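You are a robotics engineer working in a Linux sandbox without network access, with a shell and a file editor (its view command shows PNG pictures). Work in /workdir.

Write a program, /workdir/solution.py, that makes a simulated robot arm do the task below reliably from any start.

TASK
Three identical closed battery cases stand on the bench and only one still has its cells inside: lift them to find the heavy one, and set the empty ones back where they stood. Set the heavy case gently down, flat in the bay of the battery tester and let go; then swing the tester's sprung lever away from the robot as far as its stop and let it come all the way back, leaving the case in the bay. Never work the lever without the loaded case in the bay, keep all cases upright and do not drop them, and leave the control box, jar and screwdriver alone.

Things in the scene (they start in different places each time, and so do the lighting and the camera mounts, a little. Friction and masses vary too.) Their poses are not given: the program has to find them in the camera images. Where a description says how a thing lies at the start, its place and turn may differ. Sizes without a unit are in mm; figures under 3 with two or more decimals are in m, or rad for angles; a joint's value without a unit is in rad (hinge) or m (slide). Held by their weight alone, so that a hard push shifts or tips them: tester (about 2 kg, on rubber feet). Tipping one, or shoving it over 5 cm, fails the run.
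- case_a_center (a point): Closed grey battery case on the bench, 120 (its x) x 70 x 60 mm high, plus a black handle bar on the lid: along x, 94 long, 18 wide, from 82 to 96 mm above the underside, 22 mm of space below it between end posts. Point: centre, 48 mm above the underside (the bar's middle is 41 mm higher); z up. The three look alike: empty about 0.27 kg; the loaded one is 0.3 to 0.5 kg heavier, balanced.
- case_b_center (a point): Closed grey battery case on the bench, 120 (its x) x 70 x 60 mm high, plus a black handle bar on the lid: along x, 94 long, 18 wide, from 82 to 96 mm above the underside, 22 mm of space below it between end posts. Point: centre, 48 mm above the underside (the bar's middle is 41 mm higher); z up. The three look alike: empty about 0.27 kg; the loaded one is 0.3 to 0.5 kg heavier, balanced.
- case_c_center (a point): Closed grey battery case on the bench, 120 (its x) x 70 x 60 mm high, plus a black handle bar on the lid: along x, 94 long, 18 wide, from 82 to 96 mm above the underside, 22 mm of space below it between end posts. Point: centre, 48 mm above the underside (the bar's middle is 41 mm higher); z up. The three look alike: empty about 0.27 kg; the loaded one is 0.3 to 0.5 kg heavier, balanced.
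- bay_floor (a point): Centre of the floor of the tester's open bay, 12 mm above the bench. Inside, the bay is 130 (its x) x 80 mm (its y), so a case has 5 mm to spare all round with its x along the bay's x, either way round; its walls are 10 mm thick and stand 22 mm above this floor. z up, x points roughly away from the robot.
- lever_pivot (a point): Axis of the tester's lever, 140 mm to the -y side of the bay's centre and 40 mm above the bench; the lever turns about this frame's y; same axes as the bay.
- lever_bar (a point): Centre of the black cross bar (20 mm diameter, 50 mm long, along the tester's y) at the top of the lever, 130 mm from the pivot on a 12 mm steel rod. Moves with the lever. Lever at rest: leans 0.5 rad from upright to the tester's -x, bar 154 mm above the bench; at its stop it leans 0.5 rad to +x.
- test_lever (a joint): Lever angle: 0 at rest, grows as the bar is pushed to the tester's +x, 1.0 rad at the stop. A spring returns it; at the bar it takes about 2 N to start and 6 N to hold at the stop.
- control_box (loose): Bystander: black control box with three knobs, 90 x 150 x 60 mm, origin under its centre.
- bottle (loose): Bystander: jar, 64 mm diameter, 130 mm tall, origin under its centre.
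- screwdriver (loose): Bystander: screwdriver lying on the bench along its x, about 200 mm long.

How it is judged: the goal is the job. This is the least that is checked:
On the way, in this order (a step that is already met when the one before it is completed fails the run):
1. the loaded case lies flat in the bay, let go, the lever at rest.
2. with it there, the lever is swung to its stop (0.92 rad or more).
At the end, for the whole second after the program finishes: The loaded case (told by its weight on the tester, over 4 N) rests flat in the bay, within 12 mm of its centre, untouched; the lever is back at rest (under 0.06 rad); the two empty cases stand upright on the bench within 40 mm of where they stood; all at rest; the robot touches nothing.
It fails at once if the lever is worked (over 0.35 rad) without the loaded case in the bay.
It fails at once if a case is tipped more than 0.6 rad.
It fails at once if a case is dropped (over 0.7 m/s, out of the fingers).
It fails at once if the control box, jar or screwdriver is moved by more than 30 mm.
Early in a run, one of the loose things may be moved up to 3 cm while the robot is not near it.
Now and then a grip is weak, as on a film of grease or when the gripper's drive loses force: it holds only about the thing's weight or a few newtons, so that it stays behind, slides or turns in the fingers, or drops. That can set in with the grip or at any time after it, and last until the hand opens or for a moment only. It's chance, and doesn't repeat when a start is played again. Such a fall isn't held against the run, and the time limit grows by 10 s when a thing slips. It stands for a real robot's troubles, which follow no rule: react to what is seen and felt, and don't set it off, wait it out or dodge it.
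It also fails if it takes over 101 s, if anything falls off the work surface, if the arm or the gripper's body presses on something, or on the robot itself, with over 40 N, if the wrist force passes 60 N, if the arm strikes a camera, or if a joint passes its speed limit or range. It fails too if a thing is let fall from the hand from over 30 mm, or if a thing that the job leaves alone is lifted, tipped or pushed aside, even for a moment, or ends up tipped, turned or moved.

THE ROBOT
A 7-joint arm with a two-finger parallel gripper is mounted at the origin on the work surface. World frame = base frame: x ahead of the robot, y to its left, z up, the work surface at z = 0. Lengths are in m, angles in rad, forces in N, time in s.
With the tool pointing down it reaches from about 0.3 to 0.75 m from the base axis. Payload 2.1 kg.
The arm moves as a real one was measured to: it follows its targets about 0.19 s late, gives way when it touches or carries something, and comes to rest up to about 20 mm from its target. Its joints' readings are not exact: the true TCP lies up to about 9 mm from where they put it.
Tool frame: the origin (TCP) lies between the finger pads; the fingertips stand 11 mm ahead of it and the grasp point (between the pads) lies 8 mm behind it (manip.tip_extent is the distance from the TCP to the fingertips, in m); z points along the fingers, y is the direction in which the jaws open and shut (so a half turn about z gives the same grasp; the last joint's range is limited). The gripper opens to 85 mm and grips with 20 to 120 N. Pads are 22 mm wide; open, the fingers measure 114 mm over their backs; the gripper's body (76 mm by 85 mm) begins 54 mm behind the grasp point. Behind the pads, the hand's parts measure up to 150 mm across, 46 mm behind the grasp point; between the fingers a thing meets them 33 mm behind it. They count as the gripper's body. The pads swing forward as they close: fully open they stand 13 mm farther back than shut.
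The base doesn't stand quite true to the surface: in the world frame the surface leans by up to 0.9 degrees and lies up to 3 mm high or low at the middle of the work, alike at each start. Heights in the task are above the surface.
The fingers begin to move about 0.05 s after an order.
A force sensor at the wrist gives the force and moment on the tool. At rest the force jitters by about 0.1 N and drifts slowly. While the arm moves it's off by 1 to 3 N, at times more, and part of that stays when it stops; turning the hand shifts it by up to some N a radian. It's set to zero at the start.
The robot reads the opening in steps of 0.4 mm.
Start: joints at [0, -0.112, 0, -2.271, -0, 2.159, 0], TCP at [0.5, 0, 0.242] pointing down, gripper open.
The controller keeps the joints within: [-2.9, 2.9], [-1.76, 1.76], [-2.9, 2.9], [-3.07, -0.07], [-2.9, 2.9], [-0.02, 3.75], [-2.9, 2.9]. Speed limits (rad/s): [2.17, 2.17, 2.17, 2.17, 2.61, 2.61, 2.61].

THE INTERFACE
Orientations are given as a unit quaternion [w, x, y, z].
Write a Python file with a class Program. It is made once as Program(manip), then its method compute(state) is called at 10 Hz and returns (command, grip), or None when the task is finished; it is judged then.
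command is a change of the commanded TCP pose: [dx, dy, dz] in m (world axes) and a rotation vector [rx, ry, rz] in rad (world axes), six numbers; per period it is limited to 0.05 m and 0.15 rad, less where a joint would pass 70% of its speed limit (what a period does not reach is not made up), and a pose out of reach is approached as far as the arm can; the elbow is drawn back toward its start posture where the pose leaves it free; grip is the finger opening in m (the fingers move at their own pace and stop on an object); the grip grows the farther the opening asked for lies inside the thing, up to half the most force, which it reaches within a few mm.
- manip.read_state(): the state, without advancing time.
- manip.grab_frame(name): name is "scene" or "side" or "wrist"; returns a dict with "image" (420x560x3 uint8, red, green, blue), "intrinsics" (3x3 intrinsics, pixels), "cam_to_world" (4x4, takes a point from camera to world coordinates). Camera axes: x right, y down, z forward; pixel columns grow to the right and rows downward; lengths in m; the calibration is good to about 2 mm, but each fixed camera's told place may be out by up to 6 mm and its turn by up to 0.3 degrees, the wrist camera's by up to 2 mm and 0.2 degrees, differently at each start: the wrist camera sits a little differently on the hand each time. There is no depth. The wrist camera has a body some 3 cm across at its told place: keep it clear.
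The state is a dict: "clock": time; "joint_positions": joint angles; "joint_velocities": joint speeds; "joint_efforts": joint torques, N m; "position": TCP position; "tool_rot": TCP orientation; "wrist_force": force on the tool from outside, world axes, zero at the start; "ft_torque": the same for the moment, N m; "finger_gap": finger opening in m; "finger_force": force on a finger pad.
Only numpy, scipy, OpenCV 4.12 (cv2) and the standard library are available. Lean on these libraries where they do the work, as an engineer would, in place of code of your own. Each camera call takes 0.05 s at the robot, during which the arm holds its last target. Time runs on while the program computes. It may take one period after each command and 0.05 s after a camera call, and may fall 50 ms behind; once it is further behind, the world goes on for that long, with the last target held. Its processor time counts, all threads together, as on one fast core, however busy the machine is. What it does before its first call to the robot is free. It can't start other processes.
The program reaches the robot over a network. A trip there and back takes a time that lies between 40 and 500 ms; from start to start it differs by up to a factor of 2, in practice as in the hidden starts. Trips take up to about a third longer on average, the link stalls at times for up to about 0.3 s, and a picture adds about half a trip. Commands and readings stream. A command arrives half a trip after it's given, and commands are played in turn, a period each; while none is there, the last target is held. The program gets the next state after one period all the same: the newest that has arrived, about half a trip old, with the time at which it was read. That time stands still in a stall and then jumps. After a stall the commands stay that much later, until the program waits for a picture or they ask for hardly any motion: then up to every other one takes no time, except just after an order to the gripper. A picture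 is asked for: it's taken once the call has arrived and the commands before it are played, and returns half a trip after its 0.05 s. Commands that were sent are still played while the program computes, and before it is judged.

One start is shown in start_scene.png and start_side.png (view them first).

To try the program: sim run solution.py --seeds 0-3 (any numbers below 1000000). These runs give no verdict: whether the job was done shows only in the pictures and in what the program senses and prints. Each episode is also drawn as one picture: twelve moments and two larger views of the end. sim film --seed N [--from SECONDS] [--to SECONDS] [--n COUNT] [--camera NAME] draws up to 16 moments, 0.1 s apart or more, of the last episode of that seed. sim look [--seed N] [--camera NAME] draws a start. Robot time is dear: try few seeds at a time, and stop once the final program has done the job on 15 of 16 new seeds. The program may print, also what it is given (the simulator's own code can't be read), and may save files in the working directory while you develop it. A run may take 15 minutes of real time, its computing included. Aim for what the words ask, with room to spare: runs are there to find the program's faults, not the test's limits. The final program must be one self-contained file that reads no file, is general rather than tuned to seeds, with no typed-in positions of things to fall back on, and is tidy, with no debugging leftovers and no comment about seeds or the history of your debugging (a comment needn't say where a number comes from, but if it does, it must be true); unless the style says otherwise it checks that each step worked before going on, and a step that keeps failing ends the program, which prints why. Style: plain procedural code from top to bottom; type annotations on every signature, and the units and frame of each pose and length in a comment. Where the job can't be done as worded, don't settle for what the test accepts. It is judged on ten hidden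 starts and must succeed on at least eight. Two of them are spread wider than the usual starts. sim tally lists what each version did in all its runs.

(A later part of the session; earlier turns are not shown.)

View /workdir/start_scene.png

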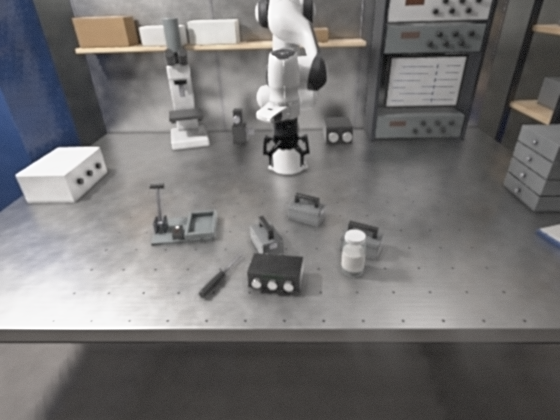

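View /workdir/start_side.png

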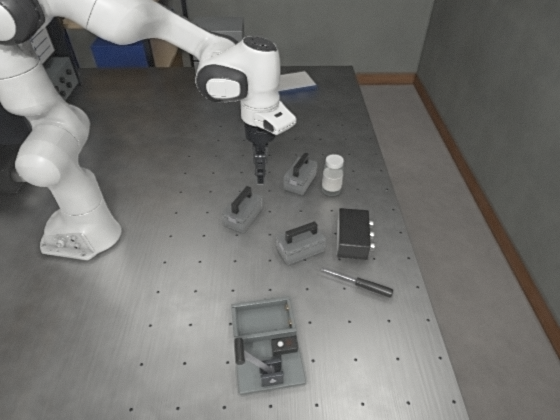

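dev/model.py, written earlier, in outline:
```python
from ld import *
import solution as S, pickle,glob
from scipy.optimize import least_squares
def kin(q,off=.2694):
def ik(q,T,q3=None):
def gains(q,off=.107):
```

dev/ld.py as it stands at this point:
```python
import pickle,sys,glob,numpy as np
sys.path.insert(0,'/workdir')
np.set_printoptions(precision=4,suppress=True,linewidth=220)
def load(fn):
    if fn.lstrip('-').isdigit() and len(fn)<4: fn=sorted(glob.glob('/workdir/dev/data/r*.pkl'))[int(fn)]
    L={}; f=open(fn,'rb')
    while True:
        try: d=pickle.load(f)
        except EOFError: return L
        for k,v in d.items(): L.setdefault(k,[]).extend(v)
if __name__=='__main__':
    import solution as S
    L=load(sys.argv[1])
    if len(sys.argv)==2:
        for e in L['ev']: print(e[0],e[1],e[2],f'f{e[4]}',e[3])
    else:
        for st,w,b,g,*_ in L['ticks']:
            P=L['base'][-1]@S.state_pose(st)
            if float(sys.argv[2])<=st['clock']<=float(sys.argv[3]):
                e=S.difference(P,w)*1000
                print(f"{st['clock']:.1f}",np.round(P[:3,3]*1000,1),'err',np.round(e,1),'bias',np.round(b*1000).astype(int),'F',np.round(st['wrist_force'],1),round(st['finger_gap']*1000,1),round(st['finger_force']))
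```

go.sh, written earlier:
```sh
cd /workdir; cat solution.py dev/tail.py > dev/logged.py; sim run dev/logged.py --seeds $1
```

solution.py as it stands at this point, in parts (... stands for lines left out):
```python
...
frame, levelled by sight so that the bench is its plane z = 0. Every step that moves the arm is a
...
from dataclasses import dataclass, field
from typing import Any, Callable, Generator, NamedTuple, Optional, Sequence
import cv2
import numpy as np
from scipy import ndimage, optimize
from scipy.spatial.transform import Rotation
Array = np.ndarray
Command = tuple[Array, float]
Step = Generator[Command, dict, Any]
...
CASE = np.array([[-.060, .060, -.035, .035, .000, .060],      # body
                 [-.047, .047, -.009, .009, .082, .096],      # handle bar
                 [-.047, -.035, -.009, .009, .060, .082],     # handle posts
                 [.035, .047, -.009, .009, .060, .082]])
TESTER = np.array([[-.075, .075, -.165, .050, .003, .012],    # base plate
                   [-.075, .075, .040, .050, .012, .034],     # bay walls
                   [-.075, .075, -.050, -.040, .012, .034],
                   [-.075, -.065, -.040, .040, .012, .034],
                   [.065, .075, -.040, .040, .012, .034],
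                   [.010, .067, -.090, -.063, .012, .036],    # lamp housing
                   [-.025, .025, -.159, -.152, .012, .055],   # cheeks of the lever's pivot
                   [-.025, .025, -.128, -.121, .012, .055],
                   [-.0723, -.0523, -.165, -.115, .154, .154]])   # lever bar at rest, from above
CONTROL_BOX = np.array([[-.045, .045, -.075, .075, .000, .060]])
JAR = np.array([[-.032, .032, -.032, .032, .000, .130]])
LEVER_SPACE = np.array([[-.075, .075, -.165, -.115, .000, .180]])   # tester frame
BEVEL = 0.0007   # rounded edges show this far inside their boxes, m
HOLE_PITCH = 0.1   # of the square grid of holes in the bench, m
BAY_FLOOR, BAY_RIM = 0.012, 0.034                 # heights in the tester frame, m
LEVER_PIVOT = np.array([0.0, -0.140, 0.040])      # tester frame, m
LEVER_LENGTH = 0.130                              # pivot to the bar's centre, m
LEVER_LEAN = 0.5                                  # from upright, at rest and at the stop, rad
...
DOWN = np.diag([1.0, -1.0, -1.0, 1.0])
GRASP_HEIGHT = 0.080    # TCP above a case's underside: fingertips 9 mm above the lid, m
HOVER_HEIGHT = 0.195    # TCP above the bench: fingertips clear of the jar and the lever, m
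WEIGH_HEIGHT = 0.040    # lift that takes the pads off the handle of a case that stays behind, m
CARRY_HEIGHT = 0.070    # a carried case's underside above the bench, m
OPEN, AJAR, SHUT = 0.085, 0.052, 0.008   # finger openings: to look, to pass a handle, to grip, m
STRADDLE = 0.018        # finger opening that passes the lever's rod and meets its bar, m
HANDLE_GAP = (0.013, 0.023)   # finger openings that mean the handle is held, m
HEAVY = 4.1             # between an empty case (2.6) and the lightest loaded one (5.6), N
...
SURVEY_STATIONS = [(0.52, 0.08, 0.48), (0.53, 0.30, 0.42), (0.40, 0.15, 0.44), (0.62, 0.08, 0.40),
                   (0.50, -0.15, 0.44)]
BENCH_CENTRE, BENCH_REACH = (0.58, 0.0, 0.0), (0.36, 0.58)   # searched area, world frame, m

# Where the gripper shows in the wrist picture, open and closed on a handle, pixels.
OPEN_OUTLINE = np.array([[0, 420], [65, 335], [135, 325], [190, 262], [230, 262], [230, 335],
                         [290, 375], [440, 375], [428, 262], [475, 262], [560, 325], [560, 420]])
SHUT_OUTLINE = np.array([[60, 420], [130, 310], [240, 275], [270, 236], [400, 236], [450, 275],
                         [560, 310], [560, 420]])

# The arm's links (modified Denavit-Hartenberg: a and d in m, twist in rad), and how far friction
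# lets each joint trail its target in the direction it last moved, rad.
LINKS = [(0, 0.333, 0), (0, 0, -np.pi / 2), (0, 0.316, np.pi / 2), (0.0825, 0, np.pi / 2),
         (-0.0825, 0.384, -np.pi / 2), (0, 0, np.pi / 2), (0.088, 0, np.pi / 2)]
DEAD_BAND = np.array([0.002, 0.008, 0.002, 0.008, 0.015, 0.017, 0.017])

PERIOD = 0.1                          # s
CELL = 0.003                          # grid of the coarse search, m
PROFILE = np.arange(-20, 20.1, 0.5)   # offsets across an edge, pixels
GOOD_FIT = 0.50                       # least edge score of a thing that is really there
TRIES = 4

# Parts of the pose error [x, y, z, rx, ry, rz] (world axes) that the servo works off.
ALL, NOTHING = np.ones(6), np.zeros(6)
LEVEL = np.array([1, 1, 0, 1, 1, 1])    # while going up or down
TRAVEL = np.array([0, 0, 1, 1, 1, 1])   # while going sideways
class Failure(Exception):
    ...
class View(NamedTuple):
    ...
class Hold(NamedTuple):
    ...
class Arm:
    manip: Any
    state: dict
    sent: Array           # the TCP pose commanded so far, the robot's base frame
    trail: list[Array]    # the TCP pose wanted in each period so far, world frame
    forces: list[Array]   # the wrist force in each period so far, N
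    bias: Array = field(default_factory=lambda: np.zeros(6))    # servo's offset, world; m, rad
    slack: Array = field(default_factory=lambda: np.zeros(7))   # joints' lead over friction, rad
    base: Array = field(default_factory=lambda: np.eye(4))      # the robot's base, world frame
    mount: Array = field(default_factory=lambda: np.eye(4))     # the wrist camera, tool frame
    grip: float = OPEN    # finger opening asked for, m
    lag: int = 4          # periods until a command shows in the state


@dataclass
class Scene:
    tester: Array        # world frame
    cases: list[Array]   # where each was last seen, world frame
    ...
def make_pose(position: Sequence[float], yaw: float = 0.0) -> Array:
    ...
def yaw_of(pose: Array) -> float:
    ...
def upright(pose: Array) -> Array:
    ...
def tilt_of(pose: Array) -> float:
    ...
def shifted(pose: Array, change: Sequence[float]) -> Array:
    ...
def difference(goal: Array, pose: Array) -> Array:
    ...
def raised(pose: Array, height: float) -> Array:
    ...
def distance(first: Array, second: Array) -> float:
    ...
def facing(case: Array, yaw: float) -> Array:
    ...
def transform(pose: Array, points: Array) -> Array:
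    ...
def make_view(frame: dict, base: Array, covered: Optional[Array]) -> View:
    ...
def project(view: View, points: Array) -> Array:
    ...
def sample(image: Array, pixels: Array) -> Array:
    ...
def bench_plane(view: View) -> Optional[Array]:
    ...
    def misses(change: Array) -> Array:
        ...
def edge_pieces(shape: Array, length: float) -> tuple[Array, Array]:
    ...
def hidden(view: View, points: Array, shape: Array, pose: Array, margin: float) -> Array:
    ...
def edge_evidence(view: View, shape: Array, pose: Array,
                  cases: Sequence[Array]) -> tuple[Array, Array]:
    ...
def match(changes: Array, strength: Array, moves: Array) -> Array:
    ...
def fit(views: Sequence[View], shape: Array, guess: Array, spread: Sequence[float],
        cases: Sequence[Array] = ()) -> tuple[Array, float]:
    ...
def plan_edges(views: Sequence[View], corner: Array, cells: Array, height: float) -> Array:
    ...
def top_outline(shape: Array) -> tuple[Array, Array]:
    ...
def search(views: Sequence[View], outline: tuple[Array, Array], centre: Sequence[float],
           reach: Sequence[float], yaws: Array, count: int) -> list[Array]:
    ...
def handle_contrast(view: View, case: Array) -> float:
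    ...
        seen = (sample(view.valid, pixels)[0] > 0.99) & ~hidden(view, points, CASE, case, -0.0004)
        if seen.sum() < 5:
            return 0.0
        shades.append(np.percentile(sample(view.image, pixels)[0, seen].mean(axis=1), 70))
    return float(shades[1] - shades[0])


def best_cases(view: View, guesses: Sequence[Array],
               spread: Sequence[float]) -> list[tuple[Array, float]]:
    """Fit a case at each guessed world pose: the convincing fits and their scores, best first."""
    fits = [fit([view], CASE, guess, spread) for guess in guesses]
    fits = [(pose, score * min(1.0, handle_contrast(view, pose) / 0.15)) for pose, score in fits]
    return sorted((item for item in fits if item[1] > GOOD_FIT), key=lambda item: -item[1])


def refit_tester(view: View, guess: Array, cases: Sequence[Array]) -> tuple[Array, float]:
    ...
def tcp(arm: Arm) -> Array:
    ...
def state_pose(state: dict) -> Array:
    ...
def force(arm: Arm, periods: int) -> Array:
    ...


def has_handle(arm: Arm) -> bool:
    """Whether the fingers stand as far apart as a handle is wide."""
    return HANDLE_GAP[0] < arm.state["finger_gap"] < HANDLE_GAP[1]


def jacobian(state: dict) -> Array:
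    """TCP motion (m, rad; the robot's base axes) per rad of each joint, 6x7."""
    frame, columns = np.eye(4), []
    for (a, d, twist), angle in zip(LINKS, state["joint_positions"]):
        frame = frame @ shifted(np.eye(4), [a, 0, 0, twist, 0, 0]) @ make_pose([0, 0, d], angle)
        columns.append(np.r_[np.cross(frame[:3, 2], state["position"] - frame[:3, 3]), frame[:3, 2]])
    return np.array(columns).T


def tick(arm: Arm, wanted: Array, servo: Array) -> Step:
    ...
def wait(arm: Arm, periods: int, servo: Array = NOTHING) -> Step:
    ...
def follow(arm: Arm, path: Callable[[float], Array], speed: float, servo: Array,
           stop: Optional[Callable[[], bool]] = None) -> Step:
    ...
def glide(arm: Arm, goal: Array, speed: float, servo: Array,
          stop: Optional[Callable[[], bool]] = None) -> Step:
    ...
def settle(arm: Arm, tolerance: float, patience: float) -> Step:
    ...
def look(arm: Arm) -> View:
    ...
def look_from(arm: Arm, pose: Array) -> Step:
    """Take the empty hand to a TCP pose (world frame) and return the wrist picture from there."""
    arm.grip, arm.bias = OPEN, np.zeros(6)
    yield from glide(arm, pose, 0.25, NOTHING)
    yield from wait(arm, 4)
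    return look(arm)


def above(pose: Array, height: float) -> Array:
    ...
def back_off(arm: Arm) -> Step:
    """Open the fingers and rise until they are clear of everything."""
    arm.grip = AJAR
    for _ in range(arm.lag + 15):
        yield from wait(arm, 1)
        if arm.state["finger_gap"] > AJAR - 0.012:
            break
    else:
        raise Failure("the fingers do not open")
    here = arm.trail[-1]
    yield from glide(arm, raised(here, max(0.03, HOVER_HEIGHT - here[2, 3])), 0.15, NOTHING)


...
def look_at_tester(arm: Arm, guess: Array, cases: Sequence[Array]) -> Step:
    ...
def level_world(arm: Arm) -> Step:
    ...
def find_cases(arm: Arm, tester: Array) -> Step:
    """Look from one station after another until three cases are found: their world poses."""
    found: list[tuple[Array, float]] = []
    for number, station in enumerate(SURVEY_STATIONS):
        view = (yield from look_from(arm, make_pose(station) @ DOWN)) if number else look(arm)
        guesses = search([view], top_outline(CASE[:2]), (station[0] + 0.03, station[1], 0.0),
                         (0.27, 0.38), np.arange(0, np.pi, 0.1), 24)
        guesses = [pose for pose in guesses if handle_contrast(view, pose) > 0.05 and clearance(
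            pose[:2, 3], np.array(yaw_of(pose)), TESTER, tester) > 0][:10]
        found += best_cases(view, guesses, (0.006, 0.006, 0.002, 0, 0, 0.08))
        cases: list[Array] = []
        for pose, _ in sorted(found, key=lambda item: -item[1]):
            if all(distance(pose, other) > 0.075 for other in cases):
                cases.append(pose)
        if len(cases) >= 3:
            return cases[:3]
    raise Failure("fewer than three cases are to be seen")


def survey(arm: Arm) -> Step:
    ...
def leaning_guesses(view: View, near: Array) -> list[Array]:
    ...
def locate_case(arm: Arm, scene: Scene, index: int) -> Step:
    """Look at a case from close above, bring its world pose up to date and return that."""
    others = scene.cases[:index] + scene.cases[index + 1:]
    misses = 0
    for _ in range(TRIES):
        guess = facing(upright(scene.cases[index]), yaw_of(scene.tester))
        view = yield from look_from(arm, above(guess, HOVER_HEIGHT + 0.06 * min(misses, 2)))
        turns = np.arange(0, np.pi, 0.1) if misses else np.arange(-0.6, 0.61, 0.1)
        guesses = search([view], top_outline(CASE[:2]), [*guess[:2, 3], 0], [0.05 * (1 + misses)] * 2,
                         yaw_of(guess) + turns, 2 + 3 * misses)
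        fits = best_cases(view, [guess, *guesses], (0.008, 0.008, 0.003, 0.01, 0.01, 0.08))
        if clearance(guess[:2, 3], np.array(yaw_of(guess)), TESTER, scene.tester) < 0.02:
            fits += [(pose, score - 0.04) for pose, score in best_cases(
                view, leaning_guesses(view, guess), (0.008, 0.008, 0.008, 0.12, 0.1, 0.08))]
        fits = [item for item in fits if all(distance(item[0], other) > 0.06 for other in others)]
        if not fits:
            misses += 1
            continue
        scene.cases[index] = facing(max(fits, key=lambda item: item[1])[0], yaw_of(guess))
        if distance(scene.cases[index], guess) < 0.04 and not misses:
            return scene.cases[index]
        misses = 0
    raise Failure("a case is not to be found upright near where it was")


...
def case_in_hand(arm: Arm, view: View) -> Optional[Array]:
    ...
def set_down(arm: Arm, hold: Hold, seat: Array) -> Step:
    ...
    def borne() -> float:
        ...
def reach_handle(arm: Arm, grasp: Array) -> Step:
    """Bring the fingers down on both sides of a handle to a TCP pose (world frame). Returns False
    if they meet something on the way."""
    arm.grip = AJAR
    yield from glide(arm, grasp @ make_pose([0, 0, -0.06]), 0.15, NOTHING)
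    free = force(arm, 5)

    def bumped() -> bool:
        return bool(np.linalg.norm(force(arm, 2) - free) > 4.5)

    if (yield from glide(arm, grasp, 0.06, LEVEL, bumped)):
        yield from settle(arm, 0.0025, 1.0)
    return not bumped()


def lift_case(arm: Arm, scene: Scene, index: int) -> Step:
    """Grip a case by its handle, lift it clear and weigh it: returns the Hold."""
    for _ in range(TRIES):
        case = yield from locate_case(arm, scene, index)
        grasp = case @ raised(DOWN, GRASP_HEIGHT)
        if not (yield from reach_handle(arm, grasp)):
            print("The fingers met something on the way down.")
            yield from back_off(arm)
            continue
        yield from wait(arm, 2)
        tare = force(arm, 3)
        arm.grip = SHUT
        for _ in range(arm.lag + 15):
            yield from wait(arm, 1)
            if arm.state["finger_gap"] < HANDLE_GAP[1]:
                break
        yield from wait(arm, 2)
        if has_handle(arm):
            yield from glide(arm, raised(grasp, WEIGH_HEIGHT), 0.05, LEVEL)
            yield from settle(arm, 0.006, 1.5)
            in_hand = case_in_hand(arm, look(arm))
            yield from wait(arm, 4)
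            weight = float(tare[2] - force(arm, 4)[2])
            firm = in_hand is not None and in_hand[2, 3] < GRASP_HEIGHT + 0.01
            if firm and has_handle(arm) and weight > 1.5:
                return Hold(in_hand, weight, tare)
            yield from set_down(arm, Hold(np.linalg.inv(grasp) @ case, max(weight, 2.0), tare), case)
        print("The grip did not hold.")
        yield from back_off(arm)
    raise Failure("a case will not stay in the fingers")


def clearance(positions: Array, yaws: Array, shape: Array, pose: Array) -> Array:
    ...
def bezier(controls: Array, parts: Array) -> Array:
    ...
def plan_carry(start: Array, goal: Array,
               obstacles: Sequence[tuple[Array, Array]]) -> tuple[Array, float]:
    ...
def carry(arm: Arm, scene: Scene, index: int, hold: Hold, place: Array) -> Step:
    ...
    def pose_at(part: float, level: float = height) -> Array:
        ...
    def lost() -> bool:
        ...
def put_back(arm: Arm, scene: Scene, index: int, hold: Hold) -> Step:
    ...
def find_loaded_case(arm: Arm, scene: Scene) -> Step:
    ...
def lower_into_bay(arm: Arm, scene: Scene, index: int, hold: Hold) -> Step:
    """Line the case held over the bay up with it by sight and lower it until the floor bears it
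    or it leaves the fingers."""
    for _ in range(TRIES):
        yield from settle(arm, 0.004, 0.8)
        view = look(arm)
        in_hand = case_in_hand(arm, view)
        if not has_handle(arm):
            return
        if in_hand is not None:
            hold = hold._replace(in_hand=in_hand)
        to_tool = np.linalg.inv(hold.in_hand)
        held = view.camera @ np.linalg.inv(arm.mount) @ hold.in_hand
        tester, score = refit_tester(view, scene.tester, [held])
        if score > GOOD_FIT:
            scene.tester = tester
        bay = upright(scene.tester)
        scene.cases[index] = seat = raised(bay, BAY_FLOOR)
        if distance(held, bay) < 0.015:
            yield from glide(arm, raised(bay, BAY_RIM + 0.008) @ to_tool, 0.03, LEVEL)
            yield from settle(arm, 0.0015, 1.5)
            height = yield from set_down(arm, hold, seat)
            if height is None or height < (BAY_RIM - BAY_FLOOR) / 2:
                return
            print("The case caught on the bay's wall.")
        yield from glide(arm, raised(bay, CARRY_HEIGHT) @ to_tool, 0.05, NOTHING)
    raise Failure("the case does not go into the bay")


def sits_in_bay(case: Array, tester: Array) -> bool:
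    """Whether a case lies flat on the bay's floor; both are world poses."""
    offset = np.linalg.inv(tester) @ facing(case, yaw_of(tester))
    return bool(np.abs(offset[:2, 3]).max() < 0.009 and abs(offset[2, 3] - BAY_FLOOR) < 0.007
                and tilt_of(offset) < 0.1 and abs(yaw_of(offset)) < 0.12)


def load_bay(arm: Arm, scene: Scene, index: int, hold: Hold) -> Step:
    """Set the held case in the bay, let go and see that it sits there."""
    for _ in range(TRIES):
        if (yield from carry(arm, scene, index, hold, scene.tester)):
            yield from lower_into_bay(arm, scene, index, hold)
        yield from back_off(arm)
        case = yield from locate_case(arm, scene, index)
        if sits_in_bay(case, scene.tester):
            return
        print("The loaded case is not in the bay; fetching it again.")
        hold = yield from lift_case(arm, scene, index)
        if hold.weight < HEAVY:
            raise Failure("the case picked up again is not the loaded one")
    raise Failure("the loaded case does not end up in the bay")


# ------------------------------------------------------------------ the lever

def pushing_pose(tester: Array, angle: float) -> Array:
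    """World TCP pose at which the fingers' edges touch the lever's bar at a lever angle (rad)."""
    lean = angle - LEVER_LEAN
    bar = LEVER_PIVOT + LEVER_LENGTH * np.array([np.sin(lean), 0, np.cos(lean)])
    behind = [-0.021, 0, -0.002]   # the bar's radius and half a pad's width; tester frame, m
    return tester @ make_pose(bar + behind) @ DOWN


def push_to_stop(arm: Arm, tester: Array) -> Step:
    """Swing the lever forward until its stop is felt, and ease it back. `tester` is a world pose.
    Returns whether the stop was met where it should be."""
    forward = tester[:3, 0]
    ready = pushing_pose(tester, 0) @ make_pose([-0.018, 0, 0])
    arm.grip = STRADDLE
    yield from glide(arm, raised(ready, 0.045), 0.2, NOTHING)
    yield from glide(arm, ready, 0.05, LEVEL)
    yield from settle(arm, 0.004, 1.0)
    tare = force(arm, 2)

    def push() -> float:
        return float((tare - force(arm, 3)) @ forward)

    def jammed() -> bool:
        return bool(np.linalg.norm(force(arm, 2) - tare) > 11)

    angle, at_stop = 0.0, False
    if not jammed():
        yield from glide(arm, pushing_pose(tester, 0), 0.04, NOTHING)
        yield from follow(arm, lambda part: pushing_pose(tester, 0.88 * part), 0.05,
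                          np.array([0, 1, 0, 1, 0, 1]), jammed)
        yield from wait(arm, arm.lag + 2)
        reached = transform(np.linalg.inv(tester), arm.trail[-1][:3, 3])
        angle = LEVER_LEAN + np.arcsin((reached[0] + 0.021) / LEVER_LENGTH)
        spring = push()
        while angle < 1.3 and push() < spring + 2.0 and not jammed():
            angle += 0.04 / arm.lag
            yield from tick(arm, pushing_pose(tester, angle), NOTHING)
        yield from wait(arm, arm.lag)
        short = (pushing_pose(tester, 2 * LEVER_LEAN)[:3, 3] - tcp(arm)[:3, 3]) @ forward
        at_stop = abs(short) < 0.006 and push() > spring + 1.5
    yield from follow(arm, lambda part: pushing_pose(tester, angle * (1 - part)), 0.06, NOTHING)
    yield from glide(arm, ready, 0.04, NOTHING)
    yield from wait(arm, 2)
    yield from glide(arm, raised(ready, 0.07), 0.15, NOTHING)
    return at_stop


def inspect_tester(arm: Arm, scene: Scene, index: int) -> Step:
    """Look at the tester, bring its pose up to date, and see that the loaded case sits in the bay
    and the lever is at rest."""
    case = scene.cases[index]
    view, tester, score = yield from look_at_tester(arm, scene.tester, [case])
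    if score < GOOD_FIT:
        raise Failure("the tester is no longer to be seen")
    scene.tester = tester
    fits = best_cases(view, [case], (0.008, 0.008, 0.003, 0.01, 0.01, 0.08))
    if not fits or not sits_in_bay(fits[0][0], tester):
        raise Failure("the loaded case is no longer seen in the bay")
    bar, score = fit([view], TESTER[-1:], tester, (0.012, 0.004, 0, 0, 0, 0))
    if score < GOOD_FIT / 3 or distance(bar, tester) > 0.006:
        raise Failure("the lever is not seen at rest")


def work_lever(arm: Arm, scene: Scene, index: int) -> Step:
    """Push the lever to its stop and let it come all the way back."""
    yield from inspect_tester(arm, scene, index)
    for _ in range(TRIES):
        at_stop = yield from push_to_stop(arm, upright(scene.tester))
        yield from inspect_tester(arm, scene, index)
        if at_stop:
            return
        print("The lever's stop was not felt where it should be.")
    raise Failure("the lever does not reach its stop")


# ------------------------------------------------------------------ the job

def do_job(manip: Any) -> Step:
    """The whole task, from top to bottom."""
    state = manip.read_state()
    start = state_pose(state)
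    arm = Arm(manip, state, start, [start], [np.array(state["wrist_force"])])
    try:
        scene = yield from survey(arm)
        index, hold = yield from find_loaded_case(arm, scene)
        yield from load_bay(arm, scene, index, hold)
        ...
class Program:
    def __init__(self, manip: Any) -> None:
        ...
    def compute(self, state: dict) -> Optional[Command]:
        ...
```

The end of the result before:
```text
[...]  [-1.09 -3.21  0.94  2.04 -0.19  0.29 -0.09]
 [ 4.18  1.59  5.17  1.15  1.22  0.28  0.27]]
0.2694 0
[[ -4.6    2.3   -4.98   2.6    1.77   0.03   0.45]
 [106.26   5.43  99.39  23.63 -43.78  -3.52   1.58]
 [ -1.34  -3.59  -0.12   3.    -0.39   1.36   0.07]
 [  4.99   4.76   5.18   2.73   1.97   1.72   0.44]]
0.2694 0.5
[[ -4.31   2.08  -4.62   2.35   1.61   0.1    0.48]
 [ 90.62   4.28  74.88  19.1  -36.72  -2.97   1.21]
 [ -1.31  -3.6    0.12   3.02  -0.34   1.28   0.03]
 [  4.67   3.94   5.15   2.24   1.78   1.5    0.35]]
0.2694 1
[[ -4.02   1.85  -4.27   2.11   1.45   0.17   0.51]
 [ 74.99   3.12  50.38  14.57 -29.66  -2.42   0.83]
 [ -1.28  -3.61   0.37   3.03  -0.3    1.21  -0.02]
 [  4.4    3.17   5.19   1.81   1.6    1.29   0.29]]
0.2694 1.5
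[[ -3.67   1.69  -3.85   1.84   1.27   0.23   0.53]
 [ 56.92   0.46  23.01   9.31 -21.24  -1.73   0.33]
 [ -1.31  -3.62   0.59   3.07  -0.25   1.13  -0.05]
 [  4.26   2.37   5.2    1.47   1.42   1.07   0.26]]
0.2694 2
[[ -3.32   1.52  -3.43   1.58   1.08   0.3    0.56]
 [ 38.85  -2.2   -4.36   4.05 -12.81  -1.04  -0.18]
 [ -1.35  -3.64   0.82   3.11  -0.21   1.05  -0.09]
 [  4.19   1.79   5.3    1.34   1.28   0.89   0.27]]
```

```bash
cd /workdir/dev; cat > m2.py <<'E'
from model import *
def ik3(q,T,q3):
    q=q.copy(); q[2]=q3; idx=[0,1,3,4,5,6]
    for i in range(4):
        P,J=kin(q); q[idx]+=np.linalg.solve(J[:,idx],S.difference(T,P))
    return q
if __name__=='__main__':
  for name in ('1','2'):
    L=load(name); st,sent=series(L)
    if name=='2':   # rebuild the slack that was sent
        sl=np.zeros(7); prev=S.state_pose(L['frames'][0][2]); ps=L['frames'][0][2]; out=[]; pb=np.zeros(6);d=S.difference(kin(Q0)[0],prev);Bp=np.eye(4)
        for i,t in enumerate(L['ticks']):
            B=L['base'][i]; prev=B@np.linalg.inv(Bp)@prev; Bp=B
            if not t[2].any(): pb=np.zeros(6)
            aim=S.shifted(t[1],t[2]); J=S.jacobian(ps); sl=np.clip(sl+4*np.linalg.pinv(J)@S.difference(aim,S.shifted(prev,pb)),-S.DEAD_BAND,S.DEAD_BAND)
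            out.append(S.shifted(S.shifted(np.linalg.inv(B)@aim,J@sl),d)); prev=t[1];pb=t[2];ps=t[0]
        sent=out
    Q=np.array([s['joint_positions'] for s in st]);V=np.array([s['joint_velocities'] for s in st]);t=np.array([s['clock'] for s in st])
    for off in (.107,.2694):
      for k in (1.5,2,2.5,3):
        R=[];ok=[]
        for i in range(5,len(st)-1):
            K,D=gains(Q[i],off);_,J=kin(Q[i]); k0=int(k); qc=ik3(Q[i],sent[i-k0],Q[i,2])*(1-(k-k0))+ik3(Q[i],sent[i-k0-1],Q[i,2])*(k-k0)
            R.append(K@(qc-Q[i])-D@V[i]+J.T@np.r_[st[i]['wrist_force'],st[i]['ft_torque']*0]); ok.append(t[i+1]-t[i-5]<.66 and np.abs(V[i]-V[i-1]).max()<.06 and abs(V[i]).max()<.25)
        R=np.array(R);ok=np.array(ok);v=V[5:-1];o=[]
        for j in range(7):
            m=ok&(abs(v[:,j])>.008); a=np.c_[np.sign(v[m,j]),v[m,j],np.ones(m.sum())]; x=np.linalg.lstsq(a,R[m,j],rcond=None)[0]; o.append([*x,(a@x-R[m,j]).std()])
        o=np.round(np.array(o).T,2); print(name,off,k,*o)
E
python3 m2.py
```

```text
1 0.107 1.5 [ 0.05  2.06 -1.2   1.67  0.58  0.6   0.5 ] [27.32 10.45 30.63  7.07  7.79 -2.26  0.65] [-0.14 -3.73 -0.39  2.03 -0.1   0.39  0.02] [0.82 1.59 0.72 1.19 0.39 0.22 0.06]
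1 0.107 2 [ 0.41  1.8  -0.78  1.39  0.59  0.59  0.47] [ 8.11  5.53  9.15  3.81  5.51 -2.06  1.71] [-0.14 -3.66 -0.3   2.23 -0.11  0.38 -0.02] [0.51 1.3  0.37 0.97 0.38 0.2  0.07]
1 0.107 2.5 [ 0.77  1.6  -0.36  1.08  0.59  0.59  0.44] [-11.19  -1.07 -11.29   0.47   3.3   -1.82   2.72] [-0.16 -3.58 -0.2   2.45 -0.11  0.37 -0.05] [0.43 1.24 0.27 0.87 0.36 0.18 0.13]
1 0.107 3 [1.13 1.4  0.06 0.78 0.58 0.58 0.4 ] [-30.49  -7.66 -31.73  -2.87   1.09  -1.59   3.72] [-0.17 -3.51 -0.1   2.67 -0.11  0.36 -0.08] [0.62 1.4  0.6  0.96 0.34 0.17 0.19]
1 0.2694 1.5 [-0.47  1.39 -0.46  1.86  0.59  0.52  0.5 ] [24.31 12.54 23.48 10.01 11.71 -3.77  0.65] [-0.5  -4.27 -0.65  3.38 -0.08  1.26  0.02] [1.19 1.87 0.79 1.35 0.44 0.86 0.06]
1 0.2694 2 [-0.09  1.16 -0.05  1.59  0.6   0.53  0.47] [ 4.94  8.    2.56  5.39  9.73 -3.33  1.71] [-0.5  -4.2  -0.54  3.55 -0.07  1.22 -0.02] [0.85 1.51 0.73 1.16 0.43 0.78 0.07]
1 0.2694 2.5 [0.28 0.99 0.35 1.31 0.59 0.55 0.44] [-14.51   1.75 -17.3    0.6    8.16  -2.79   2.72] [-0.5  -4.13 -0.44  3.75 -0.05  1.18 -0.05] [0.65 1.35 0.85 1.11 0.41 0.72 0.13]
1 0.2694 3 [0.66 0.83 0.75 1.02 0.59 0.56 0.4 ] [-33.96  -4.5  -37.17  -4.19   6.59  -2.25   3.72] [-0.5  -4.06 -0.33  3.96 -0.03  1.14 -0.08] [0.65 1.43 1.12 1.21 0.41 0.68 0.19]
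2 0.107 1.5 [0.68 2.34 0.32 1.25 0.67 0.82 0.55] [26.98 10.04 -3.73  3.56 -1.38 -3.54 -0.35] [-0.27 -4.01  0.41  2.05  0.05  0.49 -0.01] [1.08 1.68 0.78 1.45 0.28 0.2  0.03]
2 0.107 2 [0.79 2.26 0.08 1.04 0.7  0.8  0.55] [11.6   4.99 -1.64  0.77 -2.77 -3.27 -0.9 ] [-0.23 -4.01  0.24  2.16  0.05  0.46 -0.01] [0.89 1.5  0.61 1.18 0.28 0.19 0.03]
2 0.107 2.5 [ 0.94  2.21 -0.07  0.73  0.71  0.76  0.54] [-7.59 -1.91 -4.94 -1.51 -4.89 -2.89 -1.42] [-0.15 -4.03  0.07  2.28  0.05  0.44 -0.01] [0.73 1.5  0.47 1.   0.27 0.2  0.03]
2 0.107 3 [ 1.09  2.17 -0.21  0.43  0.73  0.73  0.54] [-26.78  -8.82  -8.24  -3.8   -7.01  -2.52  -1.95] [-0.08 -4.04 -0.1   2.39  0.04  0.41 -0.01] [0.62 1.66 0.4  0.97 0.28 0.23 0.04]
2 0.2694 1.5 [0.03 1.61 0.32 1.47 0.63 1.08 0.55] [20.35 12.23  7.34  6.37 -2.17 -6.27 -0.35] [-0.16 -4.63  0.33  3.03  0.08  1.45 -0.01] [0.84 1.87 0.58 1.36 0.45 0.85 0.03]
2 0.2694 2 [0.13 1.58 0.08 1.27 0.71 1.06 0.55] [ 5.35  6.97  9.38  2.52 -3.28 -5.69 -0.9 ] [-0.11 -4.62  0.16  3.14  0.08  1.38 -0.01] [0.72 1.64 0.53 1.15 0.4  0.79 0.03]
2 0.2694 2.5 [ 0.27  1.6  -0.06  0.97  0.78  1.01  0.54] [-13.6   -0.17   5.63  -0.81  -5.56  -4.9   -1.42] [-0.03 -4.62 -0.02  3.24  0.09  1.31 -0.01] [0.65 1.58 0.56 1.06 0.36 0.74 0.03]
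2 0.2694 3 [ 0.41  1.62 -0.2   0.67  0.85  0.97  0.54] [-32.56  -7.32   1.89  -4.14  -7.84  -4.1   -1.95] [ 0.05 -4.62 -0.19  3.34  0.09  1.25 -0.01] [0.65 1.72 0.67 1.12 0.36 0.72 0.04]
```

```bash
cd /workdir/dev; cat > fake.py <<'E'
from model import *
from scipy.spatial.transform import Rotation as R
from multiprocessing import Pool
TF=np.array([.6,1.8,.4,1.2,.6,.65,.5])
class Fake:
    def __init__(s,T,rng,delay=2):
        q=Q0
        for u in np.linspace(0,1,6): q=ik(q,S.shifted(kin(Q0)[0],u*S.difference(T,kin(Q0)[0])))
        s.q=q.copy();s.qc=q.copy();s.T=T.copy();s.buf=[q.copy()]*(delay+2);s.tf=TF*rng.uniform(.8,1.25,7);s.w=6.;s.v=np.zeros(7);s.t=0
    def state(s):
        P,_=kin(s.q); return dict(clock=s.t,joint_positions=s.q.copy(),position=P[:3,3],tool_rot=R.from_matrix(P[:3,:3]).as_quat(scalar_first=True),wrist_force=np.array([0,0,-s.w]),finger_gap=.017)
    def step(s,c):
        s.T=S.shifted(s.T,c); s.qc=ik(s.qc,s.T); s.buf=s.buf[1:]+[s.qc]
        K,D=gains(s.q); _,J=kin(s.q); g=J.T@np.array([0,0,-s.w-6,0,0,0]); D=D+.025*K
        for u in (.25,.5,.75,1):
            qc=s.buf[0]*(1-u)+s.buf[1]*u; tau=K@(qc-s.q)+g; v=s.v
            for it in range(12):
                for j in range(7):
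                    r=tau[j]-D[j]@v+D[j,j]*v[j]; v[j]=np.sign(r)*max(abs(r)-s.tf[j],0)/D[j,j]
            s.q=s.q+v*.025
        s.t+=.1; return s.state()
def mk(gain,ff,rate,rot,fi):
    def tick(arm,wanted,servo):
        b0=arm.bias; pt=S.make_pose([0,0,.06])
        error=S.difference(arm.trail[-min(arm.lag,len(arm.trail))]@pt,S.tcp(arm)@pt)
        arm.bias=arm.bias+gain/arm.lag*servo*error*np.repeat([1,rot],3)
        aim=S.shifted(wanted,arm.bias); J=S.jacobian(arm.state)
        dq=np.linalg.pinv(J)@(S.difference(wanted,arm.trail[-1])+fi*(arm.bias-b0))
        arm.slack=np.clip(arm.slack+dq/rate,-1,1); K,_=gains(arm.state['joint_positions'])
        target=S.shifted(aim,J@np.linalg.solve(K,ff*TF*arm.slack))
        c=S.difference(target,arm.sent);arm.sent=target;arm.trail.append(wanted)
        arm.state=yield c,0
        arm.forces.append(arm.state['wrist_force'])
    return tick
def trial(cfg,seed):
    S.tick=mk(*cfg[:5]); mode=cfg[5]; rng=np.random.default_rng(seed)
    a=S.make_pose([rng.uniform(.4,.7),rng.uniform(0,.3),.12],rng.uniform(-1.4,1.4))@S.DOWN
    b=S.make_pose([rng.uniform(.45,.65),rng.uniform(-.33,-.12),.15],rng.uniform(-.25,.25))@S.DOWN
    F=Fake(a,rng,int(rng.integers(1,3))); arm=S.Arm(None,F.state(),a,[a],[np.zeros(3)]); out=[]
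    def job():
        yield from S.settle(arm,.006,1.5)
        yield from S.glide(arm,S.raised(a,.03),.1,S.LEVEL); yield from S.wait(arm,2)
        yield from S.glide(arm,b,.13,S.TRAVEL)
        t=F.t
        yield from S.settle(arm,.004,.8); yield from S.wait(arm,3)
        c=S.shifted(b,np.r_[rng.uniform(-.004,.004,2),0,0,0,rng.uniform(-.01,.01)]); pt=S.make_pose([0,0,.08])
        if mode==0:
            yield from S.glide(arm,S.raised(c,-.028),.03,S.LEVEL); yield from S.settle(arm,.0015,1.5)
        else:
            yield from S.glide(arm,S.raised(c,-.008),.03,S.LEVEL)
        while S.tcp(arm)[2,3]>.15-.05:
            yield from S.tick(arm,S.raised(arm.trail[-1],-.002),S.LEVEL)
            if .15-.042<S.tcp(arm)[2,3]<.15-.032: out.append(np.r_[abs(S.difference(S.tcp(arm)@pt,c@pt))*1000,F.t-t])
    g=job(); c=next(g)
    try:
        while True: c=g.send(F.step(c[0]))
    except StopIteration: pass
    return np.max(out,0)[[0,1,3,4,5,6]]
def run(cfg):
    r=np.array([trial(cfg,s) for s in range(14)]); return cfg,np.round(r.mean(0),1),np.round(r.max(0),1)
if __name__=='__main__':
    for r in Pool(4).map(run,eval(sys.argv[1])): print(*r)
E
OMP_NUM_THREADS=1 OPENBLAS_NUM_THREADS=1 python3 fake.py "[(.7,0,1,1,0,0),(.55,0,1,1,0,1),(.55,0,1,0,0,1),(.55,0,1,.3,0,1),(.55,.8,.002,1,0,0),(.55,.8,.002,1,0,1),(.55,.8,.002,1,1,1),(.55,.8,.002,.3,0,1),(.55,.8,.002,0,0,1),(.35,.8,.002,1,0,1),(.55,1,.002,1,0,1),(.55,.8,.006,1,1,1),(.55,.8,.006,.3,1,1),(.8,.8,.002,.3,0,1),(.55,.8,.0007,.5,0,1),(.55,.6,.002,.5,0,1)]"
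```

```text
(0.7, 0, 1, 1, 0, 0) [2.2 1.2 1.5 3.4 2.4 4.1] [3.7 2.7 4.3 8.3 7.1 4.8]
(0.55, 0, 1, 1, 0, 1) [2.1 0.9 2.7 3.7 4.2 3.2] [ 3.2  1.5  7.2  7.7 14.7  3.4]
(0.55, 0, 1, 0, 0, 1) [ 1.   0.5  4.3 28.6 12.2  3.2] [ 2.2  1.2 15.1 36.  15.9  3.4]
(0.55, 0, 1, 0.3, 0, 1) [0.7 0.5 5.  7.4 6.2 3.2] [ 1.4  1.3 13.8 18.5 23.2  3.3]
(0.55, 0.8, 0.002, 1, 0, 0) [0.3 0.3 0.7 0.7 1.9 3.2] [1.1 1.2 1.9 1.5 6.7 3.9]
(0.55, 0.8, 0.002, 1, 0, 1) [0.2 0.3 0.6 0.5 2.2 3. ] [0.5 0.8 1.6 1.5 9.3 3.3]
(0.55, 0.8, 0.002, 1, 1, 1) [0.3 0.3 0.8 0.5 1.5 2.9] [0.6 0.8 1.7 1.4 6.6 3.1]
(0.55, 0.8, 0.002, 0.3, 0, 1) [0.3 0.4 3.8 1.8 5.5 2.9] [ 1.   0.8 14.7  5.1  9.8  3.1]
(0.55, 0.8, 0.002, 0, 0, 1) [ 0.4  0.4  4.7 19.   3.7  2.9] [ 0.6  0.8 16.1 24.3  7.9  3.1]
(0.35, 0.8, 0.002, 1, 0, 1) [0.4 0.6 1.7 1.  3.3 3. ] [0.8 1.  6.8 2.2 8.9 3.1]
(0.55, 1, 0.002, 1, 0, 1) [0.3 0.4 0.6 0.8 2.  3. ] [1.8 1.  1.7 3.3 7.6 3.6]
(0.55, 0.8, 0.006, 1, 1, 1) [0.3 0.3 0.6 0.5 1.5 2.9] [0.6 0.9 1.6 1.1 4.9 3.1]
(0.55, 0.8, 0.006, 0.3, 1, 1) [0.3 0.3 3.6 2.  5.2 2.9] [ 1.1  0.7 13.9  6.3 11.3  3.1]
(0.8, 0.8, 0.002, 0.3, 0, 1) [0.3 0.3 2.9 1.2 5.  2.9] [ 1.1  0.9 10.9  3.4  9.4  3.1]
(0.55, 0.8, 0.0007, 0.5, 0, 1) [0.3 0.3 2.6 1.3 4.2 3. ] [ 1.1  0.8 10.1  3.2  8.9  3.1]
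(0.55, 0.6, 0.002, 0.5, 0, 1) [0.5 0.4 2.9 2.4 5.2 3. ] [ 1.2  0.7 10.9  6.  10.2  3.1]
```

```bash
cd /workdir; cat > dev/p3.py <<'E'
s=open('/workdir/solution.py').read()
def rep(a,b):
    global s
    assert s.count(a)==1,(s.count(a),a)
    s=s.replace(a,b)
def between(a,b,new):
    global s
    i=s.index(a); j=s.index(b,i); s=s[:i]+new+s[j:]
between("# The arm's links","PERIOD = 0.1",'''# Model of the arm: links (modified Denavit-Hartenberg: a and d in m, twist in rad), springs in
# the joints (N m/rad) and at the flange (N/m, N m/rad), and the joints' dry friction (N m).
LINKS = [(0, 0.333, 0), (0, 0, -np.pi / 2), (0, 0.316, np.pi / 2), (0.0825, 0, np.pi / 2),
         (-0.0825, 0.384, -np.pi / 2), (0, 0, np.pi / 2), (0.088, 0, np.pi / 2)]
FLANGE = 0.107   # along the last joint's axis, m
JOINT_SPRINGS = np.diag([40.0, 30, 50, 25, 35, 25, 10])
FLANGE_SPRINGS = np.diag([750.0, 750, 750, 15, 15, 15])
FRICTION = np.array([0.6, 1.8, 0.4, 1.2, 0.6, 0.65, 0.5])

''')
rep("slack: Array = field(default_factory=lambda: np.zeros(7))   # joints' lead over friction, rad","heading: Array = field(default_factory=lambda: np.zeros(7))  # each joint's direction, -1..1")
between("def jacobian(","def wait(",'''def jacobians(state: dict) -> tuple[Array, Array]:
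    """Motion of the TCP and of the flange (m, rad; the robot's base axes) per rad of each joint."""
    frames = [np.eye(4)]
    for (a, d, twist), angle in zip(LINKS, state["joint_positions"]):
        frames.append(frames[-1] @ shifted(np.eye(4), [a, 0, 0, twist, 0, 0]) @ make_pose([0, 0, d], angle))
    axes, origins = np.array(frames)[1:, :3, 2], np.array(frames)[1:, :3, 3]
    at_tcp, at_flange = (np.c_[np.cross(axes, point - origins), axes].T
                         for point in (state["position"], origins[-1] + FLANGE * axes[-1]))
    return at_tcp, at_flange


def tick(arm: Arm, wanted: Array, servo: Array) -> Step:
    """One period towards a wanted TCP pose (world frame). The `servo` parts of the arm's error
    against the pose wanted `lag` periods ago are integrated into the command, and the command
    leads by most of what the arm's springs need to overcome the joints' friction."""
    before = shifted(arm.trail[-1], arm.bias)
    error = difference(arm.trail[-min(arm.lag, len(arm.trail))], tcp(arm))
    if arm.fresh:
        limit = np.repeat([0.03, 0.06], 3)   # m, rad
        arm.bias = np.clip(arm.bias + 0.55 / arm.lag * servo * error, -limit, limit)
    aim = shifted(wanted, arm.bias)
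    at_tcp, at_flange = jacobians(arm.state)
    joint_step = np.linalg.pinv(at_tcp) @ difference(aim, before)
    arm.heading = np.clip(arm.heading + joint_step / 0.006, -1, 1)
    springs = JOINT_SPRINGS + at_flange.T @ FLANGE_SPRINGS @ at_flange
    lead = at_tcp @ np.linalg.solve(springs, 0.8 * FRICTION * arm.heading)
    target = shifted(np.linalg.inv(arm.base) @ aim, lead)
    command = difference(target, arm.sent)
    arm.sent = target
    arm.trail.append(wanted)
    state = yield command, arm.grip
    arm.state, arm.fresh = state, state["clock"] > arm.state["clock"]
    arm.forces.append(np.array(state["wrist_force"]))


''')
rep("    lag: int = 4 ","    fresh: bool = True    # False while the link stalls\n    lag: int = 4 ")
rep('''    arm.grip, arm.bias = OPEN, np.zeros(6)
    yield from glide(arm, pose, 0.25, NOTHING)
    yield from wait(arm, 4)
''','''    arm.grip = OPEN
    yield from glide(arm, pose, 0.25, NOTHING)
    yield from wait(arm, 4, ALL)
''')
rep('''def best_cases(view: View, guesses''','''def best_cases(views: Sequence[View], guesses''')
rep('''    fits = [fit([view], CASE, guess, spread) for guess in guesses]
    fits = [(pose, score * min(1.0, handle_contrast(view, pose) / 0.15)) for pose, score in fits]''','''    fits = [fit(views, CASE, guess, spread) for guess in guesses]
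    fits = [(pose, score * min(1.0, handle_contrast(views[0], pose) / 0.15)) for pose, score in fits]''')
rep("found += best_cases(view,","found += best_cases([view],")
rep('''        fits = best_cases(view, [guess, *guesses], (0.008, 0.008, 0.003, 0.01, 0.01, 0.08))
        if clearance(guess[:2, 3], np.array(yaw_of(guess)), TESTER, scene.tester) < 0.02:
            fits += [(pose, score - 0.04) for pose, score in best_cases(
                view, leaning_guesses(view, guess), (0.008, 0.008, 0.008, 0.12, 0.1, 0.08))]
''','''        views, fits = [view], []
        if clearance(guess[:2, 3], np.array(yaw_of(guess)), TESTER, scene.tester) < 0.01:
            # It may lean on the tester: its height and tilt take a second point of view.
            aside = above(guess @ make_pose([-0.03, 0.12, 0]), HOVER_HEIGHT + 0.03)
            views.append((yield from look_from(arm, aside)))
            fits = best_cases(views, leaning_guesses(view, guess), (0.008, 0.008, 0.008, 0.12, 0.1, 0.08))
        fits += best_cases(views, [guess, *guesses], (0.008, 0.008, 0.003, 0.01, 0.01, 0.08))
''')
rep('''    arm.grip = AJAR
    yield from glide(arm, grasp @ make_pose([0, 0, -0.06]), 0.15, NOTHING)
''','''    arm.grip = AJAR
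    if distance(arm.trail[-1], grasp) > 0.03:
        yield from glide(arm, grasp @ make_pose([0, 0, GRASP_HEIGHT - HOVER_HEIGHT]), 0.2, NOTHING)
    yield from glide(arm, grasp @ make_pose([0, 0, -0.06]), 0.15, NOTHING)
''')
rep('''    or it leaves the fingers."""''','''    or it leaves the fingers. Returns whether the floor was felt."""''')
rep('''        if not has_handle(arm):
            return
''','''        if not has_handle(arm):
            return False
''')
rep('''            yield from glide(arm, raised(bay, BAY_RIM + 0.008) @ to_tool, 0.03, LEVEL)
            yield from settle(arm, 0.0015, 1.5)
''','''            yield from glide(arm, raised(bay, CARRY_HEIGHT - 0.012) @ to_tool, 0.03, LEVEL)
''')
rep('''/ 2:
                return
''','''/ 2:
                return height is not None
''')
between("def load_bay(","# ------------------------------------------------------------------ the lever",'''def inspect_tester(arm: Arm, scene: Scene, index: int) -> Step:
    """Look at the tester, bring its pose up to date and see that its lever is at rest. Returns
    whether the case is seen sitting in the bay."""
    case = scene.cases[index]
    view, tester, score = yield from look_at_tester(arm, scene.tester, [case])
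    if score < GOOD_FIT:
        raise Failure("the tester is no longer to be seen")
    scene.tester = tester
    bar, score = fit([view], TESTER[-1:], tester, (0.012, 0.004, 0, 0, 0, 0))
    if score < GOOD_FIT / 3 or distance(bar, tester) > 0.006:
        raise Failure("the lever is not seen at rest")
    fits = best_cases([view], [case], (0.008, 0.008, 0.003, 0.01, 0.01, 0.08))
    return bool(fits) and sits_in_bay(fits[0][0], tester)


def load_bay(arm: Arm, scene: Scene, index: int, hold: Hold) -> Step:
    """Set the held case in the bay, let go and see that it sits there."""
    for _ in range(TRIES):
        seated = ((yield from carry(arm, scene, index, hold, scene.tester))
                  and (yield from lower_into_bay(arm, scene, index, hold)))
        yield from back_off(arm)
        if not seated:
            print("The loaded case slipped from the fingers.")
            seated = sits_in_bay((yield from locate_case(arm, scene, index)), scene.tester)
        if seated and (yield from inspect_tester(arm, scene, index)):
            return
        print("The loaded case is not in the bay; fetching it again.")
        hold = yield from lift_case(arm, scene, index)
        if hold.weight < HEAVY:
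            raise Failure("the case picked up again is not the loaded one")
    raise Failure("the loaded case does not end up in the bay")


''')
i=s.index("def inspect_tester(",s.index("def push_to_stop(")); j=s.index("def work_lever("); s=s[:i]+s[j:]
rep('''    yield from inspect_tester(arm, scene, index)
    for _ in range(TRIES):
        at_stop = yield from push_to_stop(arm, upright(scene.tester))
        yield from inspect_tester(arm, scene, index)
''','''    for _ in range(TRIES):
        at_stop = yield from push_to_stop(arm, upright(scene.tester))
        if not (yield from inspect_tester(arm, scene, index)):
            raise Failure("the loaded case is no longer seen in the bay")
''')
rep("np.array([0, 1, 0, 1, 0, 1]), jammed)","np.array([0, 1, 1, 1, 0, 1]), jammed)")
open('/workdir/solution.py','w').write(s)
E
python3 dev/p3.py; sh dev/go.sh 5; python3 dev/ld.py -1
```

```text
seed 5: ran (54.63 s, 2.17 s of it while the program computed)
  peaks (forces smoothed over 0.04 s; joint_speed as a share of its limit): {'wrist_N': 11.07, 'joint_speed': 0.52}
  printed:
    /workdir/dev/data/r1799218941261780842.pkl
    Case 1 weighs 2.7 N.
    Case 2 weighs 7.0 N.
    Done: the loaded case is in the bay and has been tested.
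seed 5 drawn, picture: /workdir/pics/film_6_5.png
1 run
3.2 3.2 bench_plane f3 [  0.      0.    -11.036] rp -0.008 -0.027 yaw 0.000
3.6 3.7 best_cases f4 [570.9359 160.9939   0.1833] rp -0.000 -0.000 yaw 2.560 | 0.8045 | [505.2331  13.0762   0.2738] rp 0.000 -0.000 yaw 2.442 | 0.7407 | [518.5078  34.9873  -0.1483] rp 0.000 0.000 yaw 2.463 | 0.5828
5.6 5.8 best_cases f5 [504.7966  16.3317   0.4591] rp -0.000 0.000 yaw 2.446 | 0.9340 | [570.4994 165.0535   0.4934] rp 0.000 -0.000 yaw 2.558 | 0.7358 | [490.1329 447.3044   0.1961] rp 0.000 -0.000 yaw 0.698 | 0.5937
3.2 5.8 find_cases f5 [504.7966  16.3317   0.4591] rp -0.000 0.000 yaw 2.446 | [570.9359 160.9939   0.1833] rp -0.000 -0.000 yaw 2.560 | [490.1329 447.3044   0.1961] rp 0.000 -0.000 yaw 0.698
8.6 8.7 refit_tester f6 [ 546.9217 -147.0671   -0.5358] rp -0.000 0.001 yaw -0.091 | 0.7542
0.0 8.7 survey f6 [736. 177.   0.] rp 0.000 -0.000 yaw 0.000 | [790. -15.   0.] rp 0.000 -0.000 yaw 0.000
10.5 10.5 best_cases f7 [504.3391  18.0776  -0.6011] rp -0.002 -0.001 yaw -0.688 | 0.8802 | [504.3772  18.1746  -0.8589] rp -0.000 -0.002 yaw -0.688 | 0.8796
8.7 10.5 locate_case f7 [504.3391  18.0776  -0.6011] rp -0.002 -0.001 yaw -0.688
12.2 12.6 settle f7 True
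14.2 14.6 settle f7 True
14.9 14.9 case_in_hand f8 [-2.4207  0.1356 79.8568] rp -0.000 -0.000 yaw -0.005
8.7 15.3 lift_case f8 [-2.4207  0.1356 79.8568] rp -0.000 -0.000 yaw -0.005 | 2.6891 | [0.341, -0.053, 0.134]
16.1 17.5 set_down f8 0.0002
19.7 19.7 best_cases f9 [508.1991  16.1547  -0.4245] rp 0.001 -0.001 yaw -0.694 | 0.8681 | [508.3323  16.1503  -0.6739] rp 0.000 -0.003 yaw -0.696 | 0.8645
18.8 19.7 locate_case f9 [508.1991  16.1547  -0.4245] rp 0.001 -0.001 yaw -0.694
15.3 19.7 put_back f9 None
21.3 21.3 best_cases f10 [568.9947 167.6276   0.7082] rp 0.000 -0.001 yaw -0.575 | 0.8521 | [569.0259 167.7471   0.4301] rp 0.001 -0.001 yaw -0.574 | 0.8515
19.7 21.3 locate_case f10 [568.9947 167.6276   0.7082] rp 0.000 -0.001 yaw -0.575
23.0 23.4 settle f10 True
25.0 25.8 settle f10 True
26.1 26.1 case_in_hand f11 [-2.8882  0.1987 79.0958] rp -0.000 0.000 yaw 0.003
19.7 26.5 lift_case f11 [-2.8882  0.1987 79.0958] rp -0.000 0.000 yaw 0.003 | 7.0351 | [0.257, -0.066, 0.191]
26.5 26.6 plan_carry f11 [[0.566, 0.169, -0.578], [0.56, 0.064, -0.416], [0.553, -0.042, -0.253], [0.547, -0.147, -0.091]] | 0.1260
26.5 31.1 carry f11 True
31.1 31.6 settle f11 True
31.8 31.9 case_in_hand f12 [-4.1538  0.7599 78.6464] rp -0.001 -0.001 yaw -0.001
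31.9 32.0 refit_tester f12 [ 548.3035 -143.4364   -1.1709] rp 0.000 0.000 yaw -0.092 | 0.6534
32.5 35.9 set_down f12 -0.0006
31.1 35.9 lower_into_bay f12 True
38.5 38.6 refit_tester f13 [ 547.5739 -147.1782   -0.875 ] rp 0.000 0.001 yaw -0.095 | 0.6785
38.6 38.6 best_cases f13 [ 549.8407 -147.4075   12.0075] rp -0.002 0.001 yaw -0.095 | 0.7675
38.6 38.6 sits_in_bay f13 True
26.5 38.6 load_bay f13 None
40.5 41.2 settle f13 True
38.6 51.5 push_to_stop f13 True
53.1 53.3 refit_tester f14 [ 547.5739 -147.1782   -0.875 ] rp 0.000 -0.000 yaw -0.095 | 0.6895
53.3 53.3 best_cases f14 [ 549.4972 -147.5421   12.3961] rp -0.002 0.004 yaw -0.095 | 0.7508
53.3 53.3 sits_in_bay f14 True
38.6 53.3 work_lever f14 None
```

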